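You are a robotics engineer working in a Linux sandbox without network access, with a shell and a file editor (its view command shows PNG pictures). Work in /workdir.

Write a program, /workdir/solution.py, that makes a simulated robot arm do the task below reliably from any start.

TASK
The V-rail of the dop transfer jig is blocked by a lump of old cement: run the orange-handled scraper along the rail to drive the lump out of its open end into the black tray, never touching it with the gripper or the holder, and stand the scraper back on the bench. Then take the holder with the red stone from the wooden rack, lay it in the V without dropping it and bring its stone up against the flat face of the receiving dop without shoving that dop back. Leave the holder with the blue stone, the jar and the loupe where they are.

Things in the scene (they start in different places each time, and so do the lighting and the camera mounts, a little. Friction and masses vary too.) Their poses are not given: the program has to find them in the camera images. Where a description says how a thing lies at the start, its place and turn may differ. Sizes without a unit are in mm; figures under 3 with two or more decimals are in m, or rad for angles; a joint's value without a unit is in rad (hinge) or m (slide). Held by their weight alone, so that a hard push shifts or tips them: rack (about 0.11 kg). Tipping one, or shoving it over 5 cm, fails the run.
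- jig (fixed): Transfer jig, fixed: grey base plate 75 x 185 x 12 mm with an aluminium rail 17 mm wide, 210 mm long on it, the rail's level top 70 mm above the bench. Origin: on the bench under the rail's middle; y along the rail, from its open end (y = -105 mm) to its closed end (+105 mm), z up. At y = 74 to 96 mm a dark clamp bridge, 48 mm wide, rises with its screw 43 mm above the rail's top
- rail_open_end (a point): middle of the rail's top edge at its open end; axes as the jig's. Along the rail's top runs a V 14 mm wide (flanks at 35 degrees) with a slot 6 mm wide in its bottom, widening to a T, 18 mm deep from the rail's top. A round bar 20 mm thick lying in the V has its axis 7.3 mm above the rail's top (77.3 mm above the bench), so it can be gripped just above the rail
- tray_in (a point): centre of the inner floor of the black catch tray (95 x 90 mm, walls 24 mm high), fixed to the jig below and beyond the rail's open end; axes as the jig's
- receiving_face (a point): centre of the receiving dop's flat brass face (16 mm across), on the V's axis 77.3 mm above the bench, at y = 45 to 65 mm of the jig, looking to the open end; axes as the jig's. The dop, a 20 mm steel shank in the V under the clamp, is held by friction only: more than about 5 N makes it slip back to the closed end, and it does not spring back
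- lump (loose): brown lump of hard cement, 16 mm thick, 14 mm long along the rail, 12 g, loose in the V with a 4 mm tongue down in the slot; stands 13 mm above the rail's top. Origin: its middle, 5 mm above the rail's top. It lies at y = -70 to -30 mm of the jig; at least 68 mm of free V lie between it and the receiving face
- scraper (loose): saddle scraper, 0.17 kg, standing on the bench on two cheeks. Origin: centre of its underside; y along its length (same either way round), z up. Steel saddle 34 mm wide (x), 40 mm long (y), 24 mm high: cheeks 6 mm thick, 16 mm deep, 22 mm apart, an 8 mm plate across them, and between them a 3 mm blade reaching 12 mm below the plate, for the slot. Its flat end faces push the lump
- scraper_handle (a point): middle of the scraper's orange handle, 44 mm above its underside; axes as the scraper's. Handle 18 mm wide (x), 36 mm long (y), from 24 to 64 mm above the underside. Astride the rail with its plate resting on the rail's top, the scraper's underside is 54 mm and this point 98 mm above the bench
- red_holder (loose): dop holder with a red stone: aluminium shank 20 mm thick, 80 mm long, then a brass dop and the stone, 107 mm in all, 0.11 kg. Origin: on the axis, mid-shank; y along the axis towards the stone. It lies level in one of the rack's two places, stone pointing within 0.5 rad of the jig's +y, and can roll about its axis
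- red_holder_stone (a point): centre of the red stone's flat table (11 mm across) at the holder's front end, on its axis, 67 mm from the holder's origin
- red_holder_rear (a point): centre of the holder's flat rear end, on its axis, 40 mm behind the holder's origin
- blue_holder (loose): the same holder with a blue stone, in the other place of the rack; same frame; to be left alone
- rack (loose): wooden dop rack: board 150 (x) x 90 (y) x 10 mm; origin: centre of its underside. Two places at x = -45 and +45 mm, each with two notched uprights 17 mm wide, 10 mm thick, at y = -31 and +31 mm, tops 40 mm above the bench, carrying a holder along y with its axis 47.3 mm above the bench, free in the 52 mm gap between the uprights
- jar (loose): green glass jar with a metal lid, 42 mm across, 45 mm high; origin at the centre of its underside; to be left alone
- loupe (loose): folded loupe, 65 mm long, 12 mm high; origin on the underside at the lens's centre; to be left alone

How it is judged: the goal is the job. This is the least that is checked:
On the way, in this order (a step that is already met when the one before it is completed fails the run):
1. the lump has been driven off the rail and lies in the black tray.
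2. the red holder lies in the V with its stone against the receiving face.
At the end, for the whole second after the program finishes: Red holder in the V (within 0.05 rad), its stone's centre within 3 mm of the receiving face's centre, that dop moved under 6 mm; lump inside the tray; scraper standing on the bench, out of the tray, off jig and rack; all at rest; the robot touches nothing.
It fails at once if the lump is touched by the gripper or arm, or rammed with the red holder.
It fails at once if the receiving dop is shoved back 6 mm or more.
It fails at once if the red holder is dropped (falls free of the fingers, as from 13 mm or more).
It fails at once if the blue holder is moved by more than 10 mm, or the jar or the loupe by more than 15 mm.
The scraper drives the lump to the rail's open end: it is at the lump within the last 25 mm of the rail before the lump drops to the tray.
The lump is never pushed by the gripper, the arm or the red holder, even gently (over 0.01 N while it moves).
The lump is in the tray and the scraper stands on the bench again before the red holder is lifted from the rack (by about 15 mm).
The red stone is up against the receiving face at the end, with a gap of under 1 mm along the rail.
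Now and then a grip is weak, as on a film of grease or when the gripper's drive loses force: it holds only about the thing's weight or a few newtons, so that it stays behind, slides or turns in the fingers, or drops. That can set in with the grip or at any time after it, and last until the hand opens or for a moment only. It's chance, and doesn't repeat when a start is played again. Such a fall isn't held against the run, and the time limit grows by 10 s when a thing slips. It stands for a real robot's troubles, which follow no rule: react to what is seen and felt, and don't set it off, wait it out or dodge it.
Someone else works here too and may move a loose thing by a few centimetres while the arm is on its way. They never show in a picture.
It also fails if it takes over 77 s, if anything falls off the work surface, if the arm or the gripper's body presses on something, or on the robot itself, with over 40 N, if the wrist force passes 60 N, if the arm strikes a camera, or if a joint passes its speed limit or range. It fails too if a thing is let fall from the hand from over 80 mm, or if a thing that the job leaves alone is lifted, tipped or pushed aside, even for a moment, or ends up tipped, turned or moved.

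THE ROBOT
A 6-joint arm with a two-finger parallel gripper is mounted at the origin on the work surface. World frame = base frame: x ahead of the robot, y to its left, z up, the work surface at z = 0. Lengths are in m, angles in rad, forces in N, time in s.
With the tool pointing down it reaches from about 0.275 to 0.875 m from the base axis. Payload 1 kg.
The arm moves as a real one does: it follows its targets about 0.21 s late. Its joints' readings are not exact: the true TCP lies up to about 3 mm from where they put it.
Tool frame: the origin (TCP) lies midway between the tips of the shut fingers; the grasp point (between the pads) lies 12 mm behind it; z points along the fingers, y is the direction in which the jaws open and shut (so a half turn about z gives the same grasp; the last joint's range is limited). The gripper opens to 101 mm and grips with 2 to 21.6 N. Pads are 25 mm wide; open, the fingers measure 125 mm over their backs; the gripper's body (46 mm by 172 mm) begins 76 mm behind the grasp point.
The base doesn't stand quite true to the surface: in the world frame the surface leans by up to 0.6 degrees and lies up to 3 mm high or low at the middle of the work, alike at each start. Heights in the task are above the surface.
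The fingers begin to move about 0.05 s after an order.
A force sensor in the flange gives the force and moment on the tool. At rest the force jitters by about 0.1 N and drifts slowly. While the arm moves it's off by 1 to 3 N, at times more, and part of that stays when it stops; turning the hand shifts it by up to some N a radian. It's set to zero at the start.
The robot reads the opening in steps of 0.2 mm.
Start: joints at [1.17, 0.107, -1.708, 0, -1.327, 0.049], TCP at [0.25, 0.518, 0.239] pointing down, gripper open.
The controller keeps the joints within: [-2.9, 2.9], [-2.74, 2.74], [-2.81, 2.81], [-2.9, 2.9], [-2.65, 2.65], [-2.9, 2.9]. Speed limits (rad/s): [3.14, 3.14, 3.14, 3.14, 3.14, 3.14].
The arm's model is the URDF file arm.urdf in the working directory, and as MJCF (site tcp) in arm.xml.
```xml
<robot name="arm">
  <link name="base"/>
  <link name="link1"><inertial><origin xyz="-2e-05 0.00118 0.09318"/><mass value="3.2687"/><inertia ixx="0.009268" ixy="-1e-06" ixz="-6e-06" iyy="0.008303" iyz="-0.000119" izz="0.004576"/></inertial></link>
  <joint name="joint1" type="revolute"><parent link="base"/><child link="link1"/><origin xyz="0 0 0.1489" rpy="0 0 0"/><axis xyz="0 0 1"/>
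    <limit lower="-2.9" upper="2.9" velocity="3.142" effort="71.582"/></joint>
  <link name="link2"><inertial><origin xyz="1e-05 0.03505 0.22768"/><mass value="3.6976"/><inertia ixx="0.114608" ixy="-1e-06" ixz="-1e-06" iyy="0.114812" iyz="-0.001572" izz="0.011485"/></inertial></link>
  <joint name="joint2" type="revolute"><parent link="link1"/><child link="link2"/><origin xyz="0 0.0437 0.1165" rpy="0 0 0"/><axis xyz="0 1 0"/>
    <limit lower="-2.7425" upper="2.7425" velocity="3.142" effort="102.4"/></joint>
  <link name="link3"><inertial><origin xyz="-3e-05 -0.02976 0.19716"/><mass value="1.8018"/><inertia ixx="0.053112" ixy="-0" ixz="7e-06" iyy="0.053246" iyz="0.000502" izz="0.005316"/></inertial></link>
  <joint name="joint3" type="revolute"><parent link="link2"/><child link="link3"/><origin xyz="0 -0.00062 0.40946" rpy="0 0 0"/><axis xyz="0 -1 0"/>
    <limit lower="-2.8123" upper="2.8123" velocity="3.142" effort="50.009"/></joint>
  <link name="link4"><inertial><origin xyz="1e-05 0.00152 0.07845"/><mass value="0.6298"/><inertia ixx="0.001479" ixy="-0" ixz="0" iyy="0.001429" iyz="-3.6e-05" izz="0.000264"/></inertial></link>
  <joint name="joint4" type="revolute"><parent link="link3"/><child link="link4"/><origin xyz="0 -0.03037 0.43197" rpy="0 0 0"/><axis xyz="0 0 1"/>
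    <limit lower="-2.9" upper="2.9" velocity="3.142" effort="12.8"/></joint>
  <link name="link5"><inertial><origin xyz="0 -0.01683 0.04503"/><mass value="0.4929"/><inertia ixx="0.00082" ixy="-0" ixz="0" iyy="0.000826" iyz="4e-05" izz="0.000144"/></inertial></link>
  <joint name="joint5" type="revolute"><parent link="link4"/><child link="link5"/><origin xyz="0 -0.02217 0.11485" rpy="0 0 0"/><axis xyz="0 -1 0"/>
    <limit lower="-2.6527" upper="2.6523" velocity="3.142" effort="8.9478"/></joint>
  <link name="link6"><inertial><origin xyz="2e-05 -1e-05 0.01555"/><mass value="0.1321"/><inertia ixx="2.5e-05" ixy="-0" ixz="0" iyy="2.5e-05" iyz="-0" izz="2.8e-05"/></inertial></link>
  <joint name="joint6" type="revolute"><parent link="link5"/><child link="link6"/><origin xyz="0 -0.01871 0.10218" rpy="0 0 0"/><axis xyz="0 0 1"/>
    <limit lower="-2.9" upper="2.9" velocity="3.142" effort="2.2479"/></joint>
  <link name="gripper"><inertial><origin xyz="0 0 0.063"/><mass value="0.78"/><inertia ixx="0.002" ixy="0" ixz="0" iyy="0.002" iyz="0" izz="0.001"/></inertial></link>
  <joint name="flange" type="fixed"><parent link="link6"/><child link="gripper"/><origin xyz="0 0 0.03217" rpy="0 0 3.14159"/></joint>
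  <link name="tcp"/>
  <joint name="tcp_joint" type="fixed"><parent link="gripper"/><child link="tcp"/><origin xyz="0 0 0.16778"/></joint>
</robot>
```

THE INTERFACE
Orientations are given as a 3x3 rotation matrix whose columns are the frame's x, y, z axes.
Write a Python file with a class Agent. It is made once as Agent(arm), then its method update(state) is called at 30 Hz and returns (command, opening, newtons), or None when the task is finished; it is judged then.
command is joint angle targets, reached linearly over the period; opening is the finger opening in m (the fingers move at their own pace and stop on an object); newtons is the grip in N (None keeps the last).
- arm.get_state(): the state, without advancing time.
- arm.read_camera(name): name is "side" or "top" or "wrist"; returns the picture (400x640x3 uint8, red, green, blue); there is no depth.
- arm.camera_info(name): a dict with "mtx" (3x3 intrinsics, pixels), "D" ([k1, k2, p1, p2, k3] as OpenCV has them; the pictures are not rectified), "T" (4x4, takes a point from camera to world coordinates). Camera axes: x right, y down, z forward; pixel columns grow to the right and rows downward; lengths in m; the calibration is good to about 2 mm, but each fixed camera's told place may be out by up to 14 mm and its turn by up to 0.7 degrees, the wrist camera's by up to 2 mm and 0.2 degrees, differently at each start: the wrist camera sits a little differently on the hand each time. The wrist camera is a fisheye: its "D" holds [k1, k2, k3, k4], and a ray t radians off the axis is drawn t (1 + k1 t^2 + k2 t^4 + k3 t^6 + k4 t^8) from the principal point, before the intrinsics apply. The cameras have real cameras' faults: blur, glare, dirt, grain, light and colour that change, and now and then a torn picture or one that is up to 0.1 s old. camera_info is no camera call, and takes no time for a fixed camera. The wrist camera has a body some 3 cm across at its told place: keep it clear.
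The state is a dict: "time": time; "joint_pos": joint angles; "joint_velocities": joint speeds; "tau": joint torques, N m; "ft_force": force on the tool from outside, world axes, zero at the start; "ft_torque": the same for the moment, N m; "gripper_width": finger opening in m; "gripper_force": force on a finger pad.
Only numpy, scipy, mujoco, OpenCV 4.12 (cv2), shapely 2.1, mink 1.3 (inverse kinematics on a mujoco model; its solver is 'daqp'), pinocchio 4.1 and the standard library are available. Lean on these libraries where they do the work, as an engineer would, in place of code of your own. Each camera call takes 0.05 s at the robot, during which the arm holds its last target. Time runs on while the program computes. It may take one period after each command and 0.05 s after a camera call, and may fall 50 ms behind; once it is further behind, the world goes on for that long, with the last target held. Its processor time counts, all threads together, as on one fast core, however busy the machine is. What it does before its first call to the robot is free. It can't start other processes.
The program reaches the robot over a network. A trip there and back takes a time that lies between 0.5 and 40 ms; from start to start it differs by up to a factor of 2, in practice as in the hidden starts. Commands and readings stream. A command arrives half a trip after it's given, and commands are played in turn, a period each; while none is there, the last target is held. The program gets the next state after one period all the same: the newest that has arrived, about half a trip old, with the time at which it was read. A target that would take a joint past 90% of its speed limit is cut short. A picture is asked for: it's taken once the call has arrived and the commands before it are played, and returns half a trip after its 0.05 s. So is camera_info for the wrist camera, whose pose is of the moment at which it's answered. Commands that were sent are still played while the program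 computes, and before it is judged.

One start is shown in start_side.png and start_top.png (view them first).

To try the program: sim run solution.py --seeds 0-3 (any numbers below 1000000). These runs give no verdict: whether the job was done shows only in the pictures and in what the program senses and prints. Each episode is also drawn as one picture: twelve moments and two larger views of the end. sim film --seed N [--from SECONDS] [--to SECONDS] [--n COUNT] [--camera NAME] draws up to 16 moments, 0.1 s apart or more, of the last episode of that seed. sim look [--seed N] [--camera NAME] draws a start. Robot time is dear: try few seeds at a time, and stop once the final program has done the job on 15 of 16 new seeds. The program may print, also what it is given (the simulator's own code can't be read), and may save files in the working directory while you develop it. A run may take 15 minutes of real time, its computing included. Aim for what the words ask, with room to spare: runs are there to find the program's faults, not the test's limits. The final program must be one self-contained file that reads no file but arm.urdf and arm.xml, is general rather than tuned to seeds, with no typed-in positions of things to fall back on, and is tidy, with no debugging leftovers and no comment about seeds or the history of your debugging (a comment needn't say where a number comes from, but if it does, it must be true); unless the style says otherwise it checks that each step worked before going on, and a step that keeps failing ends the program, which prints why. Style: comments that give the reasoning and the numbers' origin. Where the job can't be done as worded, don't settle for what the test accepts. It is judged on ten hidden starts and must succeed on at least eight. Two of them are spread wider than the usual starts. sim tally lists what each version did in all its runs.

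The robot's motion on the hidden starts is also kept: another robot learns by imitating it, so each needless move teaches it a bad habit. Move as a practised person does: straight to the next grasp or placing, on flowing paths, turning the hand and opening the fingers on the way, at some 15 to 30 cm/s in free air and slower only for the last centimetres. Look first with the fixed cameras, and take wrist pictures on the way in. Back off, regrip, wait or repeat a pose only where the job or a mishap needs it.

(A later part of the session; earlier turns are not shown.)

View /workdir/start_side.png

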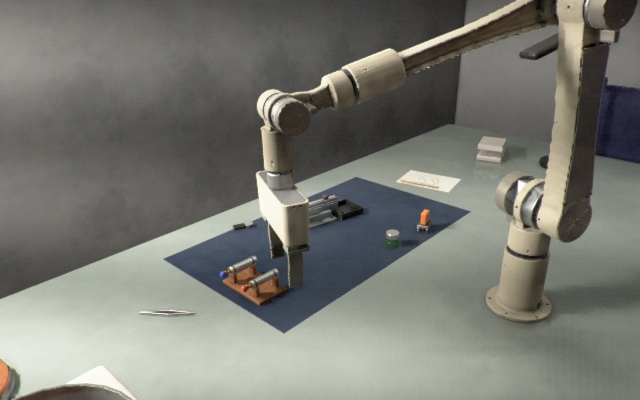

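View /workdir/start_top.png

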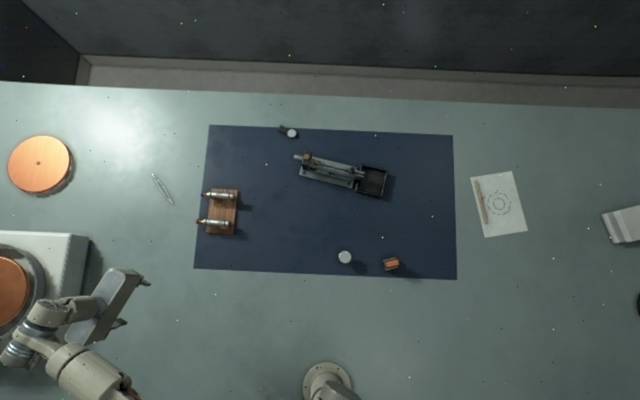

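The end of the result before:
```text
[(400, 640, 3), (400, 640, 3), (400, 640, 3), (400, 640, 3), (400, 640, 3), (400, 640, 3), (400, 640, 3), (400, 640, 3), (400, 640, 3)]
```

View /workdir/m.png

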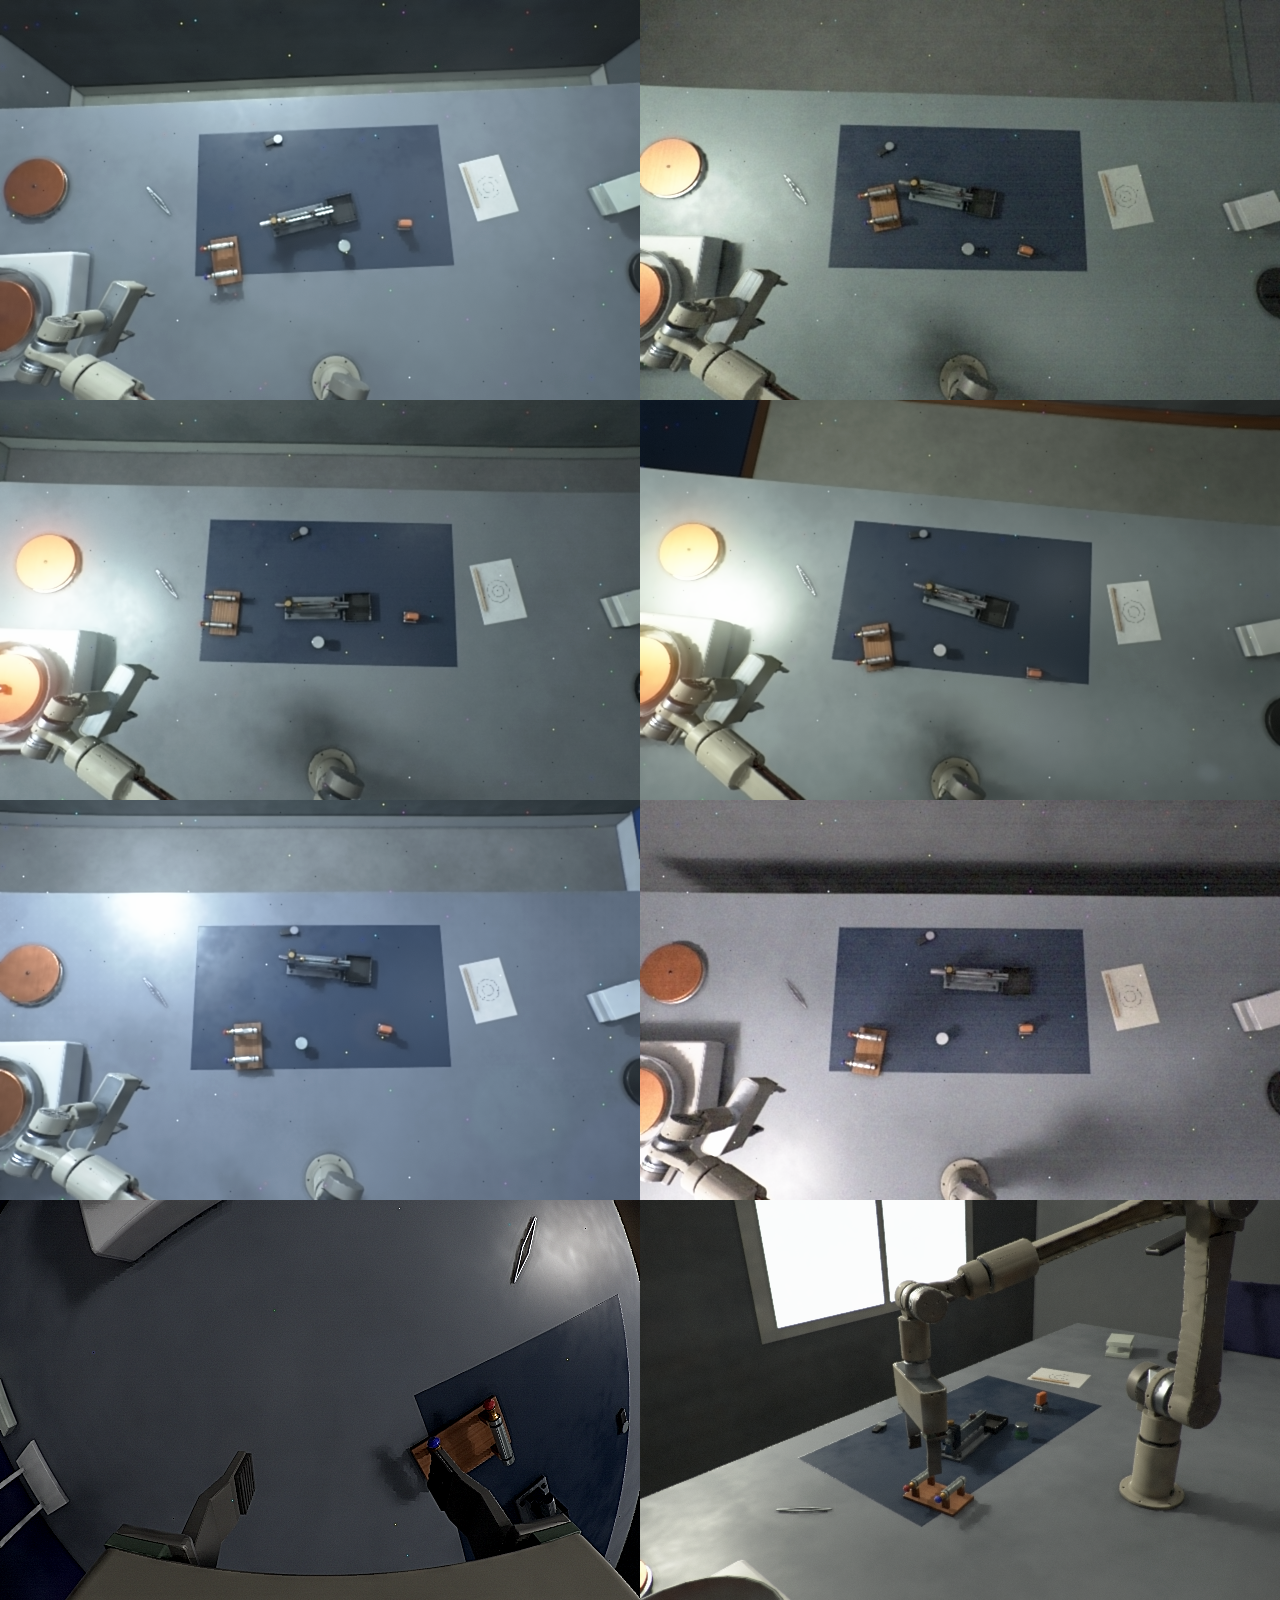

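```bash
cd /workdir; mkdir -p dev data; cat > dev/p0.py <<'E'
import numpy as np, mujoco, pickle
np.set_printoptions(precision=4,suppress=True)
class Agent:
    def __init__(s,arm):
        s.arm=arm; s.n=0
        m=mujoco.MjModel.from_xml_path('arm.xml'); d=mujoco.MjData(m)
        st=arm.get_state(); print(st)
        d.qpos[:]=st['joint_pos']; mujoco.mj_kinematics(m,d)
        T=np.eye(4); T[:3,:3]=d.site_xmat[0].reshape(3,3); T[:3,3]=d.site_xpos[0]; print(T)
        for c in ('top','side','wrist'):
            i=arm.camera_info(c); print(c,i, arm.get_state()['time'])
        print(np.linalg.inv(T)@i['T'])
        for c in ('top','side','wrist'):
            arm.read_camera(c); print(arm.get_state()['time'])
    def update(s,st):
        s.n+=1; print(st['time'])
        if s.n>5: return None
        return st['joint_pos'],0.1,None
E
sim run dev/p0.py --seeds 1
```

```text
seed 1: ran (1.67 s)
  peaks (forces smoothed over 0.04 s; joint_speed as a share of its limit): {'wrist_N': 0.41, 'joint_speed': 0.01}
  printed:
    {'time': 0.0, 'joint_pos': array([ 1.1699,  0.1065, -1.7219,  0.0026, -1.3273,  0.049 ]), 'joint_velocities': array([ 0.001 ,  0.0036, -0.0052,  0.0021,  0.0018,  0.0008]), 'tau': array([  0.0869, -16.9608,  13.6752,  -0.6468,  -0.0052,   0.0571]), 'ft_force': array([0., 0., 0.]), 'ft_torque': array([0.009 , 0.006 , 0.0034]), 'gripper_force': 0.0, 'gripper_width': 0.10074000000000001}
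    [[ 0.4354  0.9002 -0.0078  0.2469]
     [ 0.9001 -0.4354 -0.0121  0.5123]
     [-0.0143 -0.0018 -0.9999  0.231 ]
     [ 0.      0.      0.      1.    ]]
    top {'mtx': array([[365.2889,   0.    , 319.5   ],
           [  0.    , 365.2889, 199.5   ],
           [  0.    ,   0.    ,   1.    ]]), 'D': array([-0.05,  0.06,  0.  ,  0.  ,  0.  ]), 'T': array([[-0.041 , -0.9785,  0.202 ,  0.3182],
           [-0.9991,  0.0424,  0.0028,  0.0417],
           [-0.0113, -0.2017, -0.9794,  1.2202],
           [ 0.    ,  0.    ,  0.    ,  1.    ]])} 0.0
    side {'mtx': array([[507.7778,   0.    , 325.9444],
           [  0.    , 507.7778, 210.8333],
           [  0.    ,   0.    ,   1.    ]]), 'D': array([-0.0038,  0.    ,  0.    ,  0.    ,  0.    ]), 'T': array([[-0.7585, -0.2544,  0.5999, -0.3535],
           [-0.6515,  0.3188, -0.6885,  1.0771],
           [-0.0161, -0.913 , -0.4076,  0.6871],
           [ 0.    ,  0.    ,  0.    ,  1.    ]])} 0.0
    wrist {'mtx': array([[299.9  ,   0.   , 322.62 ],
           [  0.   , 299.96 , 211.208],
           [  0.   ,   0.   ,   1.   ]]), 'D': array([-0.0225,  0.001 , -0.0017, -0.    ]), 'T': array([[ 0.9004, -0.4125, -0.1385,  0.2706],
           [-0.4351, -0.8554, -0.2809,  0.5917],
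           [-0.0027,  0.3132, -0.9497,  0.3773],
           [ 0.    ,  0.    ,  0.    ,  1.    ]])} 0.0083
    [[ 0.0004 -0.9541 -0.2996  0.0797]
     [ 1.      0.0006 -0.0007 -0.0135]
     [ 0.0009 -0.2996  0.9541 -0.1474]
     [ 0.      0.      0.      1.    ]]
    0.0667
    0.1333
    0.1917
    0.1917
    0.225
    0.2583
    0.2917
    0.325
    0.3583
seed 1 drawn, picture: /workdir/pics/film_1_1.png
1 run
```

```bash
cd /workdir; cat > dev/p1.py <<'E'
import numpy as np, mujoco, pickle, cv2, mink, time, glob
np.set_printoptions(precision=4,suppress=True)
def Rd(yaw):
    # camera side (tool x) along jig +y
    x=np.array([-np.sin(yaw),np.cos(yaw),0]); z=np.array([0,0,-1.]); return np.c_[x,np.cross(z,x),z]
from scipy.spatial.transform import Rotation as Rot, Slerp
class Agent:
    def __init__(s,arm):
        s.arm=arm
        s.m=mujoco.MjModel.from_xml_path('arm.xml'); s.c=mink.Configuration(s.m); s.d=mujoco.MjData(s.m)
        s.task=mink.FrameTask('tcp','site',1.,1.)
        s.st=arm.get_state(); s.q=np.array(s.st['joint_pos']); s.c.update(s.q)
        s.log=[]; s.pics=[]; s.open=0.1; s.g=s.run(); s.T=s.fk(s.q)
    def fk(s,q):
        s.d.qpos[:]=q; mujoco.mj_kinematics(s.m,s.d)
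        T=np.eye(4); T[:3,:3]=s.d.site_xmat[0].reshape(3,3); T[:3,3]=s.d.site_xpos[0]; return T
    def ik(s,T):
        s.task.set_target(mink.SE3.from_matrix(T))
        for i in range(3):
            s.c.integrate_inplace(mink.solve_ik(s.c,[s.task],1.,'daqp',1e-9),1.)
        s.q=s.c.q.copy(); s.T=T
    def snap(s,c,tag=''):
        st0=s.arm.get_state(); im=s.arm.read_camera(c); st=s.arm.get_state(); i=s.arm.camera_info(c)
        s.pics.append(dict(cam=c,im=im,info=i,st0=st0,st=st,st2=s.arm.get_state(),tag=tag,Tt=s.fk(st['joint_pos'])))
    def move(s,p,yaw,v=0.25,wait=15):
        T0=s.T.copy(); p=np.array(p); D=max(0.6,np.linalg.norm(p-T0[:3,3])/v*1.5); n=int(D*30)
        sl=Slerp([0,1],Rot.from_matrix([T0[:3,:3],Rd(yaw)]))
        for k in range(1,n+1):
            u=k/n; u=u**3*(10-15*u+6*u*u); T=np.eye(4); T[:3,:3]=sl(u).as_matrix(); T[:3,3]=T0[:3,3]*(1-u)+p*u
            s.ik(T); yield
        for k in range(wait): yield
    def px(s,u,v,z):
        i=s.pics[0]['info']; r=cv2.undistortPoints(np.array([[[u,v]]],float),i['mtx'],i['D'])[0,0]
        d=i['T'][:3,:3]@[r[0],r[1],1]; o=i['T'][:3,3]; return o+d*(z-o[2])/d[2]
    def run(s):
        s.snap('top'); s.snap('side'); s.snap('wrist')
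        a=s.px(272,222,.07); b=s.px(333,210,.07); jy=(a-b)/np.linalg.norm(a-b); yaw=np.arctan2(-jy[0],jy[1]); j=(a+b)/2
        sc=s.px(405,224,.06); rk=s.px(218,245,.047); print(j,yaw,sc,rk)
        jx=np.array([jy[1],-jy[0],0]); Z=np.array([0,0,1.])
        for p,y,tag in [(rk+.12*Z,yaw,'rack'),(rk+.05*Z,yaw,'rack'),(j+.13*Z,yaw,'jig'),(j+.07*Z,yaw,'jig'),(j+.07*Z+.07*jx,yaw,'jig'),(j+.07*Z-.07*jx,yaw,'jig'),(j+.07*Z-.1*jy,yaw,'jig'),(j+.07*Z-.16*jy,yaw,'jig'),(j+.07*Z+.07*jy,yaw,'jig'),
            (j+.07*Z+.05*jy,yaw+1.57,'jig'),(j+.07*Z-.06*jy+.05*jx,yaw+1.57,'jig'),(sc+.12*Z,0,'scr'),(sc+.04*Z,0,'scr'),(sc+.04*Z+.05*jx,0,'scr'),(sc+.04*Z,1.2,'scr')]:
            yield from s.move(p,y); s.snap('wrist',tag)
        for o in (0.05,0.02,0.0):
            s.open=o
            for k in range(25): yield
            s.snap('wrist','fing')
        s.snap('top'); s.snap('side')
        pickle.dump((s.pics,s.log),open('data/s1.pkl','wb'))
    def update(s,st):
        s.st=st
        try: next(s.g)
        except StopIteration: return None
        s.log.append((st,s.q.copy(),s.open))
        return s.q,s.open,10
E
sim run dev/p1.py --seeds 1; python -c "
import pickle,cv2,numpy as np
P,L=pickle.load(open('data/s1.pkl','rb'))
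im=[p['im'][...,::-1] for p in P[3:]]
cv2.imwrite('m.png',np.vstack([np.hstack(im[i:i+3]) for i in (0,3,6)]))
cv2.imwrite('m2.png',np.vstack([np.hstack(im[i:i+3]) for i in (9,12,15)]))"
```

View /workdir/m.png

View /workdir/m2.png

```text
seed 1: ran (26.26 s)
  peaks (forces smoothed over 0.04 s; joint_speed as a share of its limit): {'wrist_N': 4.61, 'joint_speed': 0.89}
  printed:
    [0.5042 0.1012 0.07  ] 0.15413430089202276 [ 0.4657 -0.2249  0.06  ] [0.4249 0.3778 0.047 ]
seed 1 drawn, picture: /workdir/pics/film_2_1.png
1 run
```

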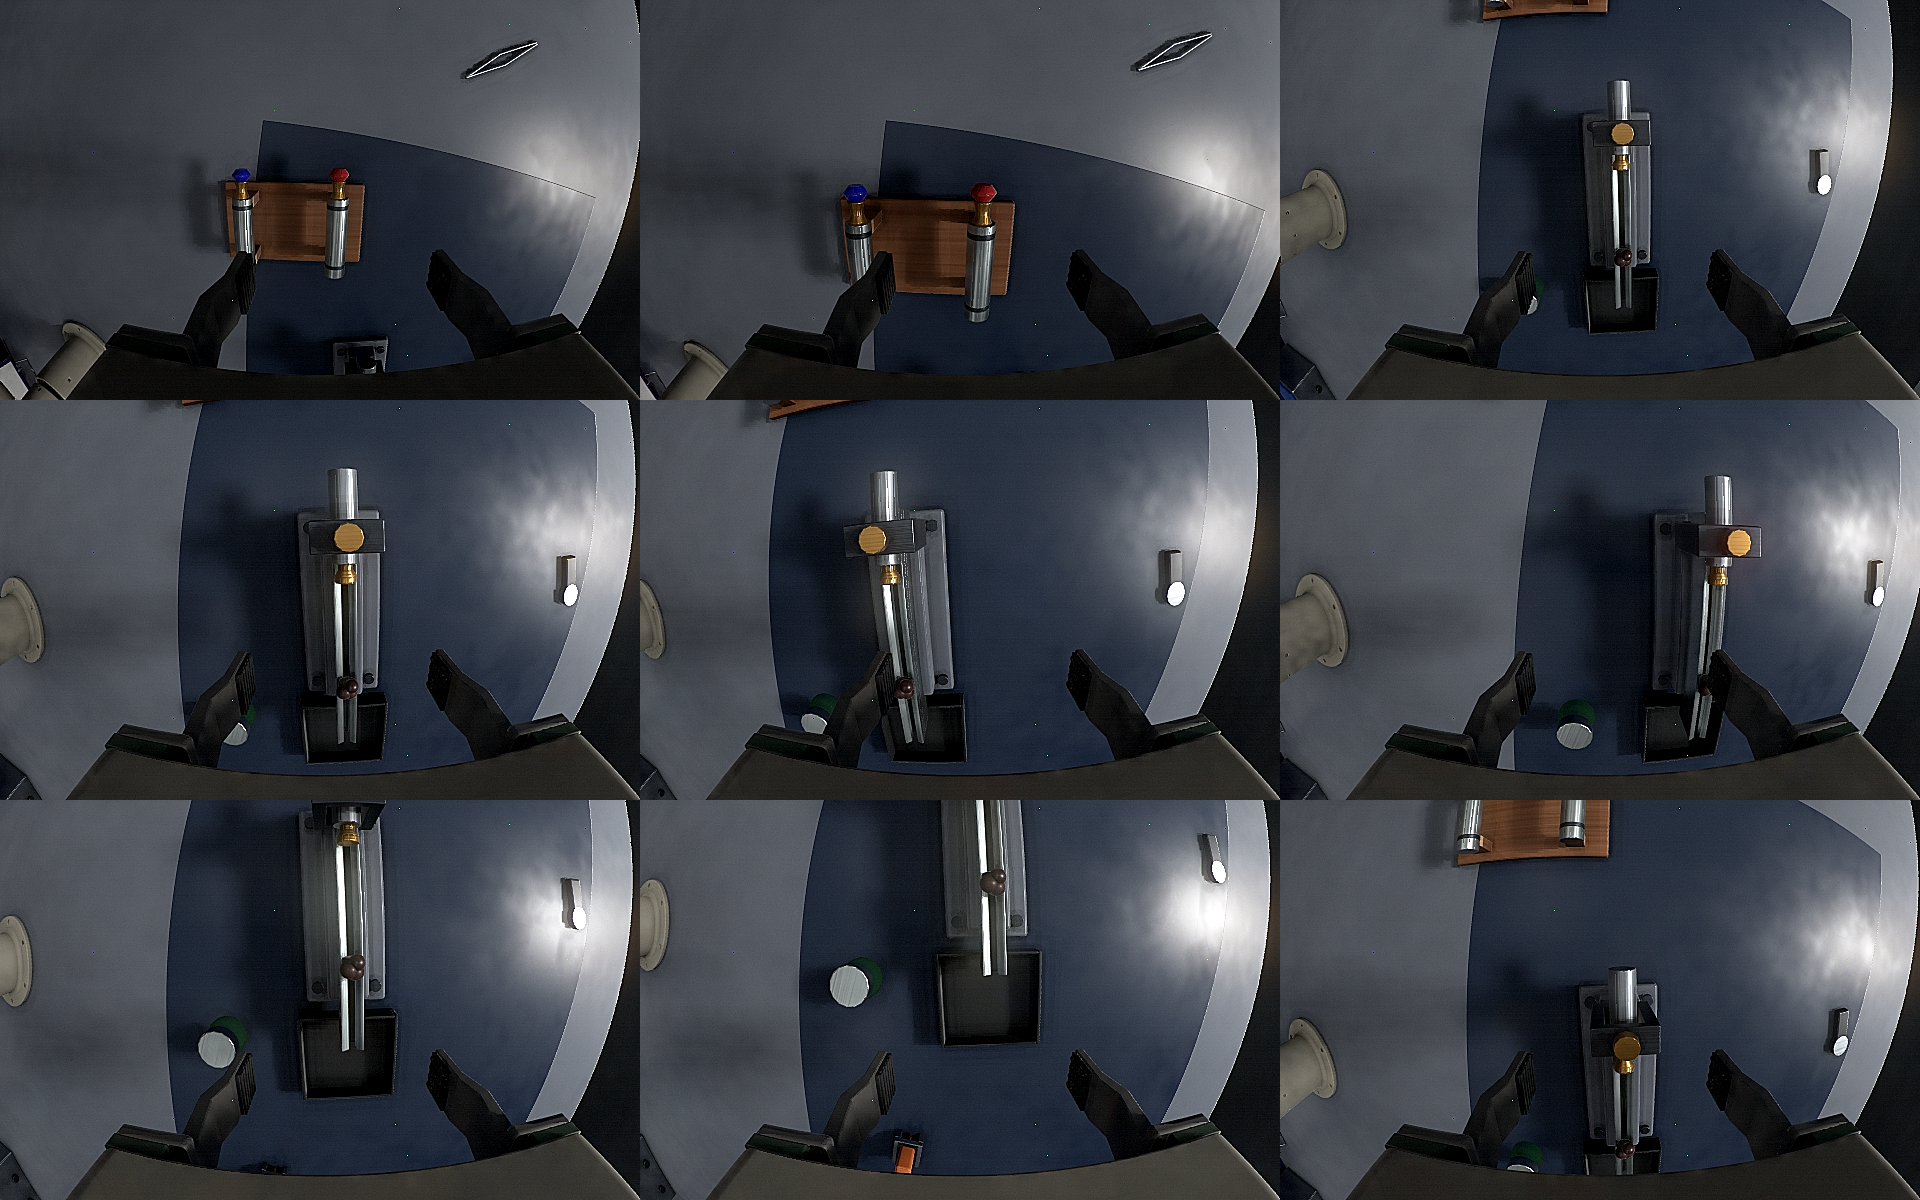

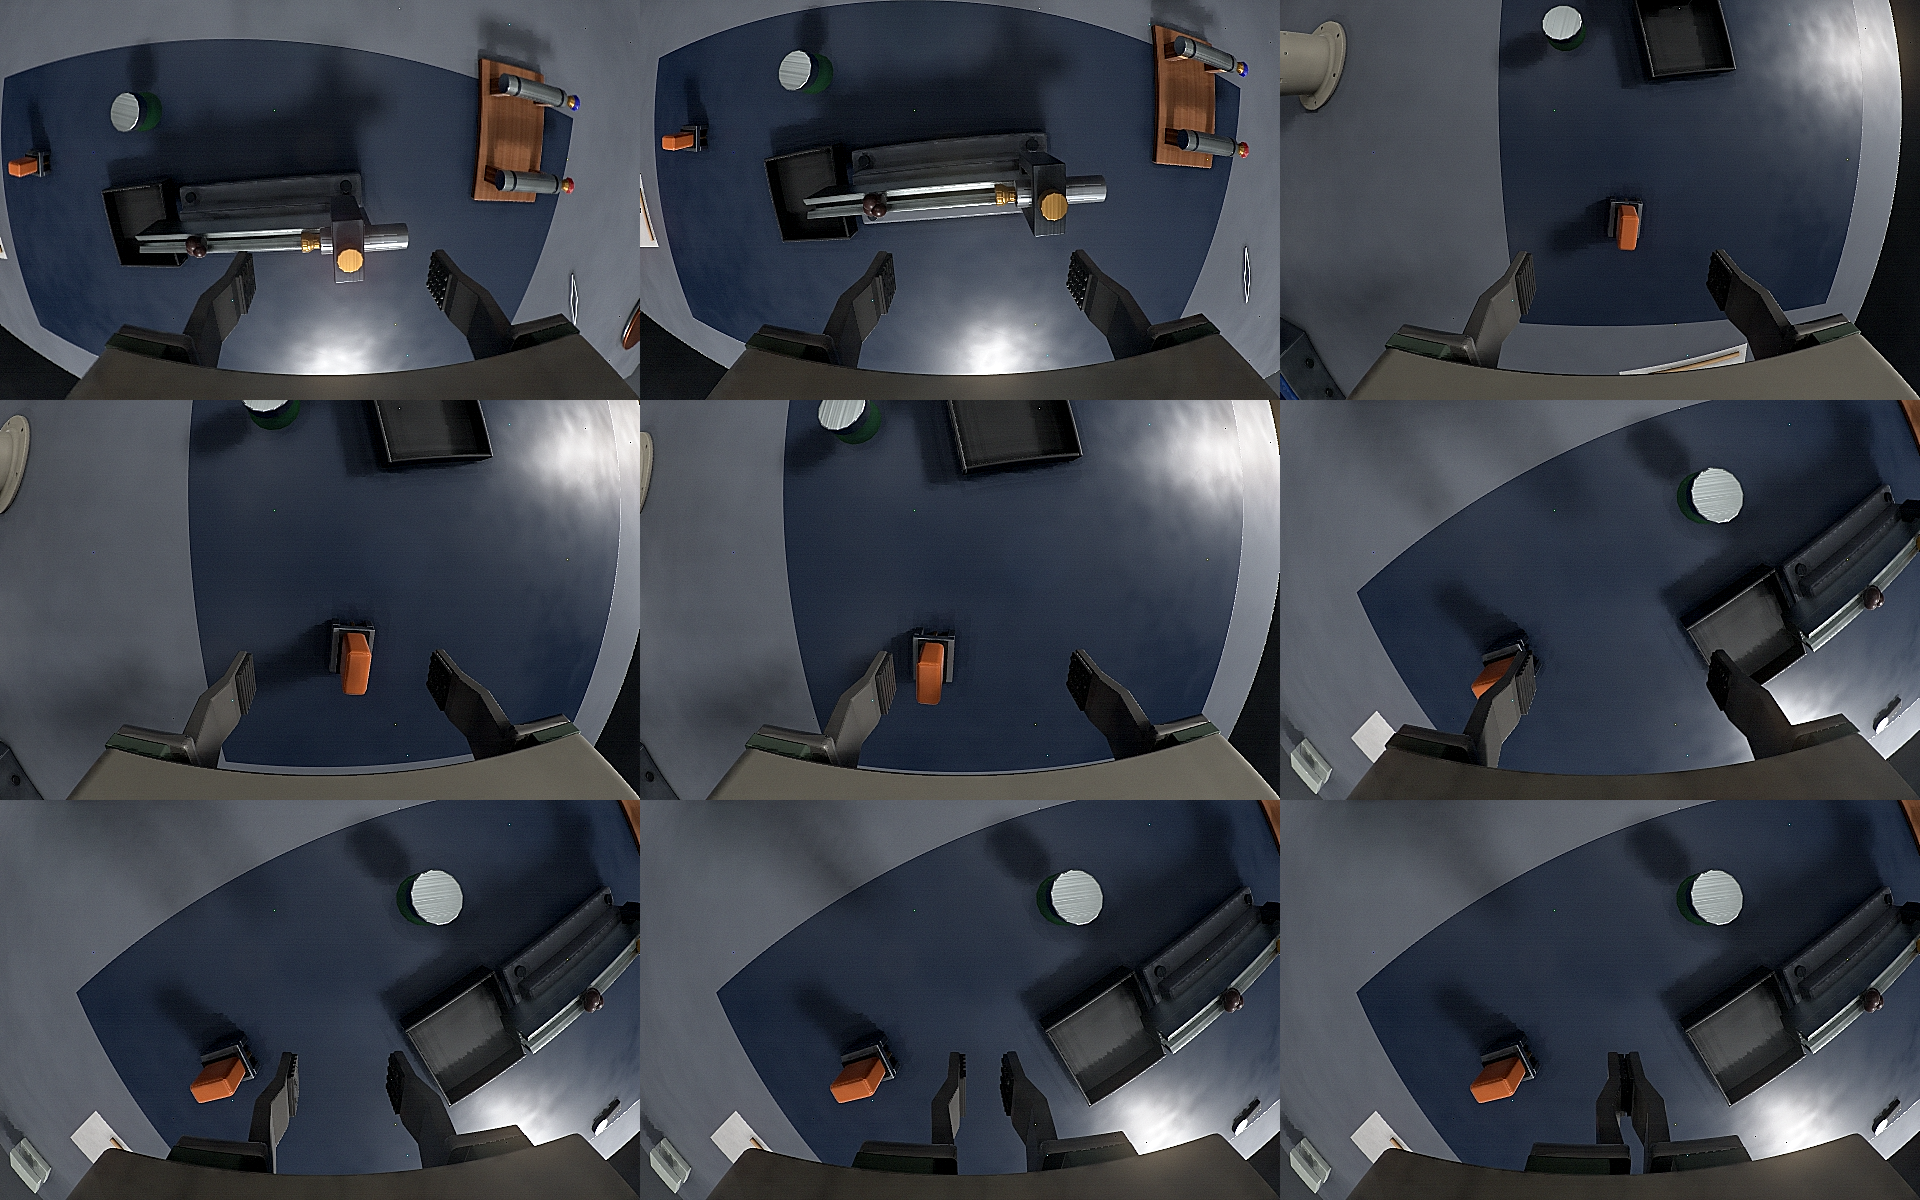

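```bash
cd /workdir; cat > dev/a1.py <<'E'
import pickle,cv2,numpy as np,mujoco
np.set_printoptions(precision=4,suppress=True,linewidth=200)
P,L=pickle.load(open('data/s1.pkl','rb'))
def z(i,x0,y0,w,h,k=4): 
    im=P[i]['im'][y0:y0+h,x0:x0+w,::-1]; im=(255*(im/255.)**.7).astype(np.uint8); return cv2.resize(im,None,fx=k,fy=k,interpolation=cv2.INTER_CUBIC)
cv2.imwrite('m.png',np.hstack([z(6,280,50,130,320),z(7,190,50,150,320),np.vstack([z(4,190,170,200,160),z(15,240,180,200,160)])]))
m=mujoco.MjModel.from_xml_path('arm.xml'); d=mujoco.MjData(m)
def fk(q):
    d.qpos[:]=q; mujoco.mj_kinematics(m,d); return d.site_xpos[0].copy()
for p in P[2:]:
    print(p['st0']['time'],p['st']['time'],p['st2']['time'],(np.linalg.inv(p['Tt'])@p['info']['T'])[:3,3]*1000,p['st']['gripper_width'])
for st,q,o in L[:260:3]:
    print('%.2f'%st['time'],(fk(q)*1000).round(1),((fk(st['joint_pos'])-fk(q))*1000).round(1),((st['joint_pos']-q)*1000).round(1),st['ft_force'].round(2))
E
python dev/a1.py
```

View /workdir/m.png

```text
0.1167 0.1833 0.1917 [  79.7316  -13.5059 -147.4853] 0.10074000000000001
2.0583 2.1167 2.125 [  79.7276  -13.4935 -147.4871] 0.100083
3.225 3.2917 3.3 [  79.7315  -13.5071 -147.4829] 0.100083
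5.6333 5.6917 5.7 [  79.7219  -13.502  -147.4769] 0.100083
6.8 6.8667 6.875 [  79.731   -13.5059 -147.4842] 0.100083
7.975 8.0333 8.0417 [  79.7308  -13.4932 -147.4907] 0.100083
9.375 9.4417 9.45 [  79.7318  -13.507  -147.4833] 0.100083
10.65 10.7083 10.7167 [  79.715   -13.4947 -147.4881] 0.100083
11.8167 11.8833 11.8917 [  79.7328  -13.5059 -147.485 ] 0.100083
13.7583 13.825 13.8333 [  79.7454  -13.5078 -147.486 ] 0.100083
14.9333 15.0 15.0083 [  79.7319  -13.5064 -147.4843] 0.100083
16.2083 16.275 16.2833 [  79.7271  -13.5106 -147.4817] 0.100083
18.5167 18.5833 18.5917 [  79.7325  -13.5066 -147.4836] 0.100083
19.6917 19.7583 19.7667 [  79.7346  -13.5153 -147.4609] 0.100083
20.8667 20.9333 20.9417 [  79.7322  -13.5057 -147.4847] 0.100083
22.0417 22.1083 22.1167 [  79.7481  -13.5009 -147.4714] 0.100083
22.95 23.0083 23.025 [  79.7319  -13.5064 -147.4855] 0.049932000000000004
23.8583 23.925 23.9333 [  79.7317  -13.5063 -147.4838] 0.019929000000000002
24.7667 24.825 24.8417 [  79.7321  -13.5067 -147.4837] 0.000438
24.8417 24.9 24.9 [  210.0564    47.5056 -1132.4517] 0.000438
24.9 24.9583 24.9583 [1248.2102  749.7935 -646.1268] 0.000438
0.00 [246.9 512.2 231. ] [-0.  0.  0.] [ 0.1  0.   0.   0.  -0.   0.1] [0. 0. 0.]
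0.29 [248.3 511.2 230.5] [-1.6  0.9  0.1] [ 3.   0.8  1.1  0.2 -1.1  7.8] [-0.05  0.29 -0.18]
0.39 [253.6 507.2 228.6] [-7.4  3.8  0.7] [14.3  2.6  4.2  0.7 -5.5 35.7] [-0.27  0.23 -0.19]
0.49 [264.2 499.2 224.8] [-16.8  10.5   3.5] [ 33.8   5.7  12.9   1.6 -12.4  84.4] [-0.39  0.32 -0.11]
0.59 [280.1 487.2 219.1] [-27.7  19.9   8.8] [ 58.3   7.3  24.6   2.5 -20.6 145.8] [-0.87  0.7   0.06]
0.69 [300.4 471.8 211.8] [-39.   28.8  13.2] [ 83.6   6.4  32.4   3.4 -29.4 209.2] [-0.82  0.85 -0.55]
0.79 [323.7 454.2 203.4] [-48.6  36.1  16.4] [105.6   2.3  34.1   3.5 -36.7 263.4] [-0.54  1.1   0.08]
0.89 [348.  435.8 194.6] [-54.5  40.9  18.8] [120.3  -5.3  30.6   2.9 -41.3 299.8] [0.04 0.79 0.06]
0.99 [371.4 418.2 186.3] [-56.2  42.4  19.5] [125.3 -14.3  22.4   2.  -42.2 312.4] [ 0.57  1.19 -0.36]
1.09 [391.7 402.9 178.9] [-53.3  40.6  19.2] [119.4 -22.4  12.9   0.9 -39.9 299.2] [-0.11  1.85  0.24]
1.19 [407.6 390.9 173.2] [-46.4  35.2  16.7] [103.6 -25.8   4.2   0.  -34.4 261.9] [ 0.53  1.38 -0.61]
1.29 [418.1 382.9 169.4] [-36.4  27.2  12.8] [ 80.5 -24.1  -1.7  -0.5 -26.6 206.1] [1.17 1.8  0.9 ]
1.39 [423.5 378.9 167.5] [-24.7  18.    8.4] [ 54.  -18.4  -3.9  -0.8 -18.  141.2] [ 2.15  1.75 -0.18]
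1.49 [424.9 377.8 167. ] [-13.9   9.2   4.2] [ 29.3 -11.1  -4.1  -0.9 -10.2  79.9] [1.6  2.29 0.1 ]
1.59 [424.9 377.8 167. ] [-6.8  3.   1. ] [12.5 -5.5 -4.2 -0.7 -5.  37.3] [ 1.31  2.77 -0.61]
1.69 [424.9 377.8 167. ] [-3.5  0.2 -0.5] [ 4.7 -2.8 -4.  -0.3 -2.3 15.7] [ 1.35  2.18 -0.26]
1.79 [424.9 377.8 167. ] [-1.9 -0.2 -0.6] [ 2.1 -1.5 -2.8  0.1 -0.9  6.3] [ 0.64  2.68 -0.15]
1.89 [424.9 377.8 167. ] [-1.   0.1 -0.1] [ 1.2 -1.  -1.4  0.1 -0.4  2.4] [ 1.2   2.3  -0.06]
1.99 [424.9 377.8 167. ] [-0.6  0.2 -0. ] [ 0.9 -0.6 -0.7  0.1 -0.2  0.9] [ 1.2   2.52 -0.01]
2.16 [424.9 377.8 166.2] [-0.3  0.2  0.8] [ 0.5 -1.   0.5  0.1 -1.6  0.2] [ 1.08  2.06 -0.31]
2.26 [424.9 377.8 157.6] [-0.2  0.2  9.4] [  0.3  -9.    8.5   0.1 -17.5   0. ] [1.11 2.49 0.1 ]
2.36 [424.9 377.8 139.2] [ 0.7  0.9 27.1] [  0.2 -26.1  24.3   0.1 -47.7   0. ] [1.25 2.14 0.49]
2.46 [424.9 377.8 117.9] [ 1.9  1.9 42.6] [  0.2 -43.3  36.1  -0.2 -72.4  -0. ] [1.21 2.13 0.96]
2.56 [424.9 377.8 102.3] [ 1.2  1.2 42. ] [  0.1 -45.6  32.8  -0.  -74.9  -0. ] [1.71 3.11 0.05]
2.66 [424.9 377.8  97.1] [-0.2 -0.1 27.2] [ -0.  -31.   19.9   0.2 -53.1  -0. ] [1.57 2.04 0.22]
2.76 [424.9 377.8  97. ] [-0.9 -0.9 11.6] [ -0.1 -13.5   8.3   0.2 -26.9  -0. ] [1.28 1.99 0.27]
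2.86 [424.9 377.8  97. ] [-0.9 -0.9  3.9] [ -0.1  -4.5   2.8   0.2 -11.8  -0. ] [ 1.54  2.32 -0.92]
2.96 [424.9 377.8  97. ] [0.2 0.1 2.2] [-0.1 -2.1  2.2  0.  -4.5 -0. ] [0.85 2.16 0.33]
3.06 [424.9 377.8  97. ] [0.6 0.5 1.7] [-0.1 -1.4  1.8 -0.  -1.7 -0. ] [1.71 2.09 0.49]
3.16 [424.9 377.8  97. ] [0.4 0.3 1.1] [-0.1 -1.   1.   0.  -0.7 -0. ] [ 1.64  2.17 -0.03]
3.33 [424.9 377.7  97. ] [0.2 0.3 0.5] [ 0.1 -0.4  0.6 -0.  -0.   0.2] [1.4  2.34 0.08]
3.43 [425.4 376.   97.7] [-0.4  1.9 -0.4] [2.8 2.3 1.9 0.  0.9 2.9] [1.2  2.44 0.28]
3.53 [426.8 371.   99.5] [-1.8  6.7 -2.3] [10.7  9.4  6.2  0.1  3.5 10.3] [1.36 2.75 0.15]
3.63 [429.5 361.8 103. ] [-4.2 14.2 -5.9] [23.3 21.3 12.7  0.2  7.9 22.6] [ 1.77  2.68 -0.57]
3.73 [433.5 347.8 108.2] [-7.2 23.6 -9.7] [39.6 34.4 20.   0.3 13.1 38.6] [ 1.43  3.12 -0.74]
3.83 [438.8 329.3 115.1] [-10.   34.2 -13.1] [58.  46.9 26.9  0.3 19.5 57. ] [ 1.15  3.03 -0.75]
3.93 [445.2 306.8 123.4] [-12.7  44.3 -16.5] [76.8 57.5 30.9  0.4 26.4 76. ] [ 0.7   3.28 -1.3 ]
4.03 [452.6 281.2 133. ] [-15.   53.2 -19.6] [94.6 64.2 31.   0.3 33.2 94.1] [ 1.3   3.73 -0.91]
4.13 [460.5 253.6 143.2] [-16.6  60.1 -21.8] [109.9  66.   27.2   0.3  39.4 109.7] [ 1.56  3.07 -0.41]
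4.23 [468.6 225.4 153.8] [-17.6  64.4 -23.2] [121.   62.7  19.9   0.2  43.8 121.1] [ 1.76  2.22 -0.7 ]
4.33 [476.5 197.8 164. ] [-17.8  65.7 -23.5] [126.5  55.   10.4   0.2  46.1 127. ] [1.3  2.39 0.16]
4.43 [483.8 172.2 173.6] [-17.1  64.  -22.7] [125.6  44.4   0.5   0.   45.7 126.4] [ 1.64  2.55 -0.  ]
4.53 [490.3 149.7 181.9] [-15.8  59.2 -20.9] [117.9  32.6  -8.   -0.1  42.9 119.2] [1.86 2.69 0.03]
4.63 [495.6 131.2 188.8] [-14.2  51.7 -18.5] [104.3  21.3 -14.8  -0.4  38.1 105.9] [ 2.9   2.69 -0.09]
4.73 [499.6 117.2 194. ] [-12.5  42.1 -16. ] [ 85.9  12.6 -18.7  -0.4  31.2  88. ] [2.   2.28 0.28]
4.83 [502.2 108.  197.5] [ -9.6  31.6 -11.9] [ 64.8   5.6 -17.6  -0.5  23.8  67.2] [1.61 2.29 0.2 ]
4.93 [503.6 103.  199.3] [-6.8 20.9 -8. ] [ 43.2   1.3 -14.3  -0.6  16.1  45.9] [ 1.27  2.18 -0.18]
5.03 [504.1 101.3 200. ] [-4.1 11.7 -4.6] [24.5 -0.4 -9.3 -0.5  9.5 26.7] [1.41 2.15 0.27]
5.13 [504.2 101.2 200. ] [-2.   5.4 -2.2] [11.4 -0.6 -4.9 -0.5  4.5 12.8] [2.17 2.57 0.13]
5.23 [504.2 101.2 200. ] [-1.1  2.2 -1. ] [ 4.9 -0.6 -2.5 -0.3  1.8  5.4] [ 1.59  3.29 -0.14]
5.33 [504.2 101.2 200. ] [-0.5  1.1 -0.4] [ 2.4 -0.6 -1.2 -0.1  0.8  2.1] [ 1.24  3.03 -0.4 ]
5.43 [504.2 101.2 200. ] [-0.4  0.7 -0.1] [ 1.4 -0.6 -0.7  0.   0.3  0.8] [ 1.6   2.37 -0.15]
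5.53 [504.2 101.2 200. ] [-0.2  0.5  0.1] [ 1.  -0.6 -0.4  0.   0.1  0.3] [1.61 2.57 0.2 ]
5.63 [504.2 101.2 199.9] [-0.1  0.3  0.3] [ 0.7 -0.6 -0.1  0.  -0.2  0.1] [ 1.53  2.72 -0.1 ]
5.80 [504.2 101.2 195.4] [-0.1  0.2  4.6] [ 0.3 -4.   5.   0.  -8.9 -0. ] [1.28 2.51 0.01]
5.90 [504.2 101.2 182.1] [ 0.2  0.1 17.7] [  0.2 -15.2  19.3   0.  -33.9  -0. ] [0.86 2.73 0.1 ]
6.00 [504.2 101.2 163.8] [ 2.   0.5 33.3] [  0.1 -29.5  35.4  -0.2 -59.4  -0. ] [0.68 1.73 1.18]
6.10 [504.2 101.2 148.1] [ 1.8  0.5 37.8] [  0.1 -36.1  38.1  -0.1 -69.8  -0. ] [1.25 2.72 0.72]
6.20 [504.2 101.2 140.7] [ 0.2  0.1 28.3] [ -0.  -28.7  27.2   0.1 -56.4  -0. ] [0.99 3.15 0.52]
6.30 [504.2 101.2 140. ] [-0.9 -0.2 13.8] [ -0.1 -14.3  12.9   0.2 -31.2  -0. ] [ 1.81  2.3  -0.76]
6.40 [504.2 101.2 140. ] [-1.2 -0.3  4.9] [ -0.1  -5.1   4.6   0.2 -14.2  -0. ] [1.25 2.62 0.04]
6.50 [504.2 101.2 140. ] [-0.2 -0.1  2.2] [-0.1 -2.   2.4  0.1 -5.7 -0. ] [ 1.95  1.94 -0.03]
6.60 [504.2 101.2 140. ] [0.5 0.1 1.6] [-0.1 -1.2  1.9  0.  -2.2 -0. ] [ 2.03  2.59 -0.01]
6.70 [504.2 101.2 140. ] [0.4 0.1 1. ] [-0.1 -0.9  1.1  0.  -0.9 -0. ] [1.47 2.21 0.29]
6.80 [504.3 101.2 140. ] [0.2 0.  0.7] [-0.1 -0.9  0.4  0.  -0.3  0. ] [ 1.64  2.48 -0.14]
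6.97 [509.4 102.  140. ] [-5.1 -0.8  0.3] [  0.9 -13.1 -13.    0.    0.5   1. ] [1.56 2.45 0.36]
7.08 [524.8 104.4 140. ] [-20.4  -3.1  -0.2] [  3.8 -48.2 -51.3   0.    2.4   3.7] [1.28 2.2  0.67]
7.17 [545.9 107.7 140. ] [-37.2  -5.7  -1.1] [  6.7 -84.9 -94.2   0.3   6.3   6.2] [ 0.12  2.37 -0.41]
7.28 [564.  110.5 140. ] [-42.2  -6.4  -0.5] [   7.3  -97.5 -109.6    0.1   10.7    7. ] [ 1.17  1.55 -0.46]
7.38 [572.5 111.8 140. ] [-33.2  -5.   -0.5] [  5.5 -76.4 -87.9   0.   10.9   5.4] [0.92 2.07 0.07]
7.47 [573.3 111.9 140. ] [-17.8  -2.8  -1.3] [  2.8 -39.4 -48.   -0.1   7.9   3. ] [1.88 2.29 0.65]
7.58 [573.3 111.9 140. ] [-7.7 -1.3 -1.8] [  1.  -14.8 -20.9  -0.1   4.5   1.4] [ 1.76  2.17 -0.02]
7.67 [573.3 111.9 140. ] [-3.5 -0.6 -1.6] [ 0.4 -4.8 -8.9  0.   1.6  0.6] [ 1.65  1.96 -0.23]
7.78 [573.3 111.9 140. ] [-1.6 -0.2 -0.8] [ 0.2 -1.9 -3.8  0.   0.5  0.2] [1.57 2.27 0.24]
7.88 [573.3 111.9 140. ] [-0.8 -0.1 -0.2] [ 0.2 -1.2 -1.8  0.   0.1  0.1] [ 1.57  2.2  -0.37]
7.97 [573.2 111.9 140. ] [-0.4  0.  -0. ] [ 0.1 -0.7 -0.8  0.  -0.1  0. ] [ 1.69  1.93 -0.25]
8.14 [568.9 111.3 140. ] [4.2 0.7 0.1] [-0.6  9.6 11.4  0.  -1.7 -0.7] [1.55 2.14 0.08]
8.24 [554.3 109.  140. ] [18.8  3.   0.1] [-2.9 43.3 50.1  0.1 -6.3 -3. ] [ 1.46  2.27 -0.04]
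8.34 [529.4 105.1 140. ] [39.8  5.8  0.3] [ -7.2  91.5 103.5  -0.1 -10.5  -6.6] [ 2.77  1.92 -0.33]
8.44 [499.  100.4 140. ] [57.7  8.3  0.3] [-11.4 135.8 147.6  -0.1 -10.8 -10.2] [ 2.47  2.66 -0.47]
8.54 [469.7  95.8 140. ] [66.3  9.7  1.1] [-14.1 159.  166.3  -0.1  -6.1 -12.9] [ 2.46  2.75 -0.72]
8.64 [447.9  92.5 140. ] [61.8  9.2  2.2] [-14.1 150.5 152.5   0.   -0.2 -13.2] [ 1.56  2.19 -0.37]
8.74 [437.   90.8 140. ] [45.6  6.8  3. ] [-11.2 111.7 111.4   0.1   2.3 -10.6] [ 1.71  1.85 -0.48]
8.84 [435.   90.4 140. ] [25.4  3.8  3.2] [-6.7 59.9 61.4  0.2  1.4 -6.3] [1.66 1.63 0.39]
8.94 [435.   90.4 140. ] [11.3  1.6  3. ] [-3.4 23.2 27.   0.2 -0.1 -3.1] [ 0.76  2.14 -0.58]
9.04 [435.   90.4 140. ] [5.2 0.6 2.4] [-1.8  7.2 11.3  0.1  0.4 -1.4] [ 1.88  2.18 -0.45]
9.14 [435.   90.4 140. ] [2.5 0.2 1.5] [-1.   2.3  5.   0.1  0.3 -0.6] [1.92 2.35 0.33]
```

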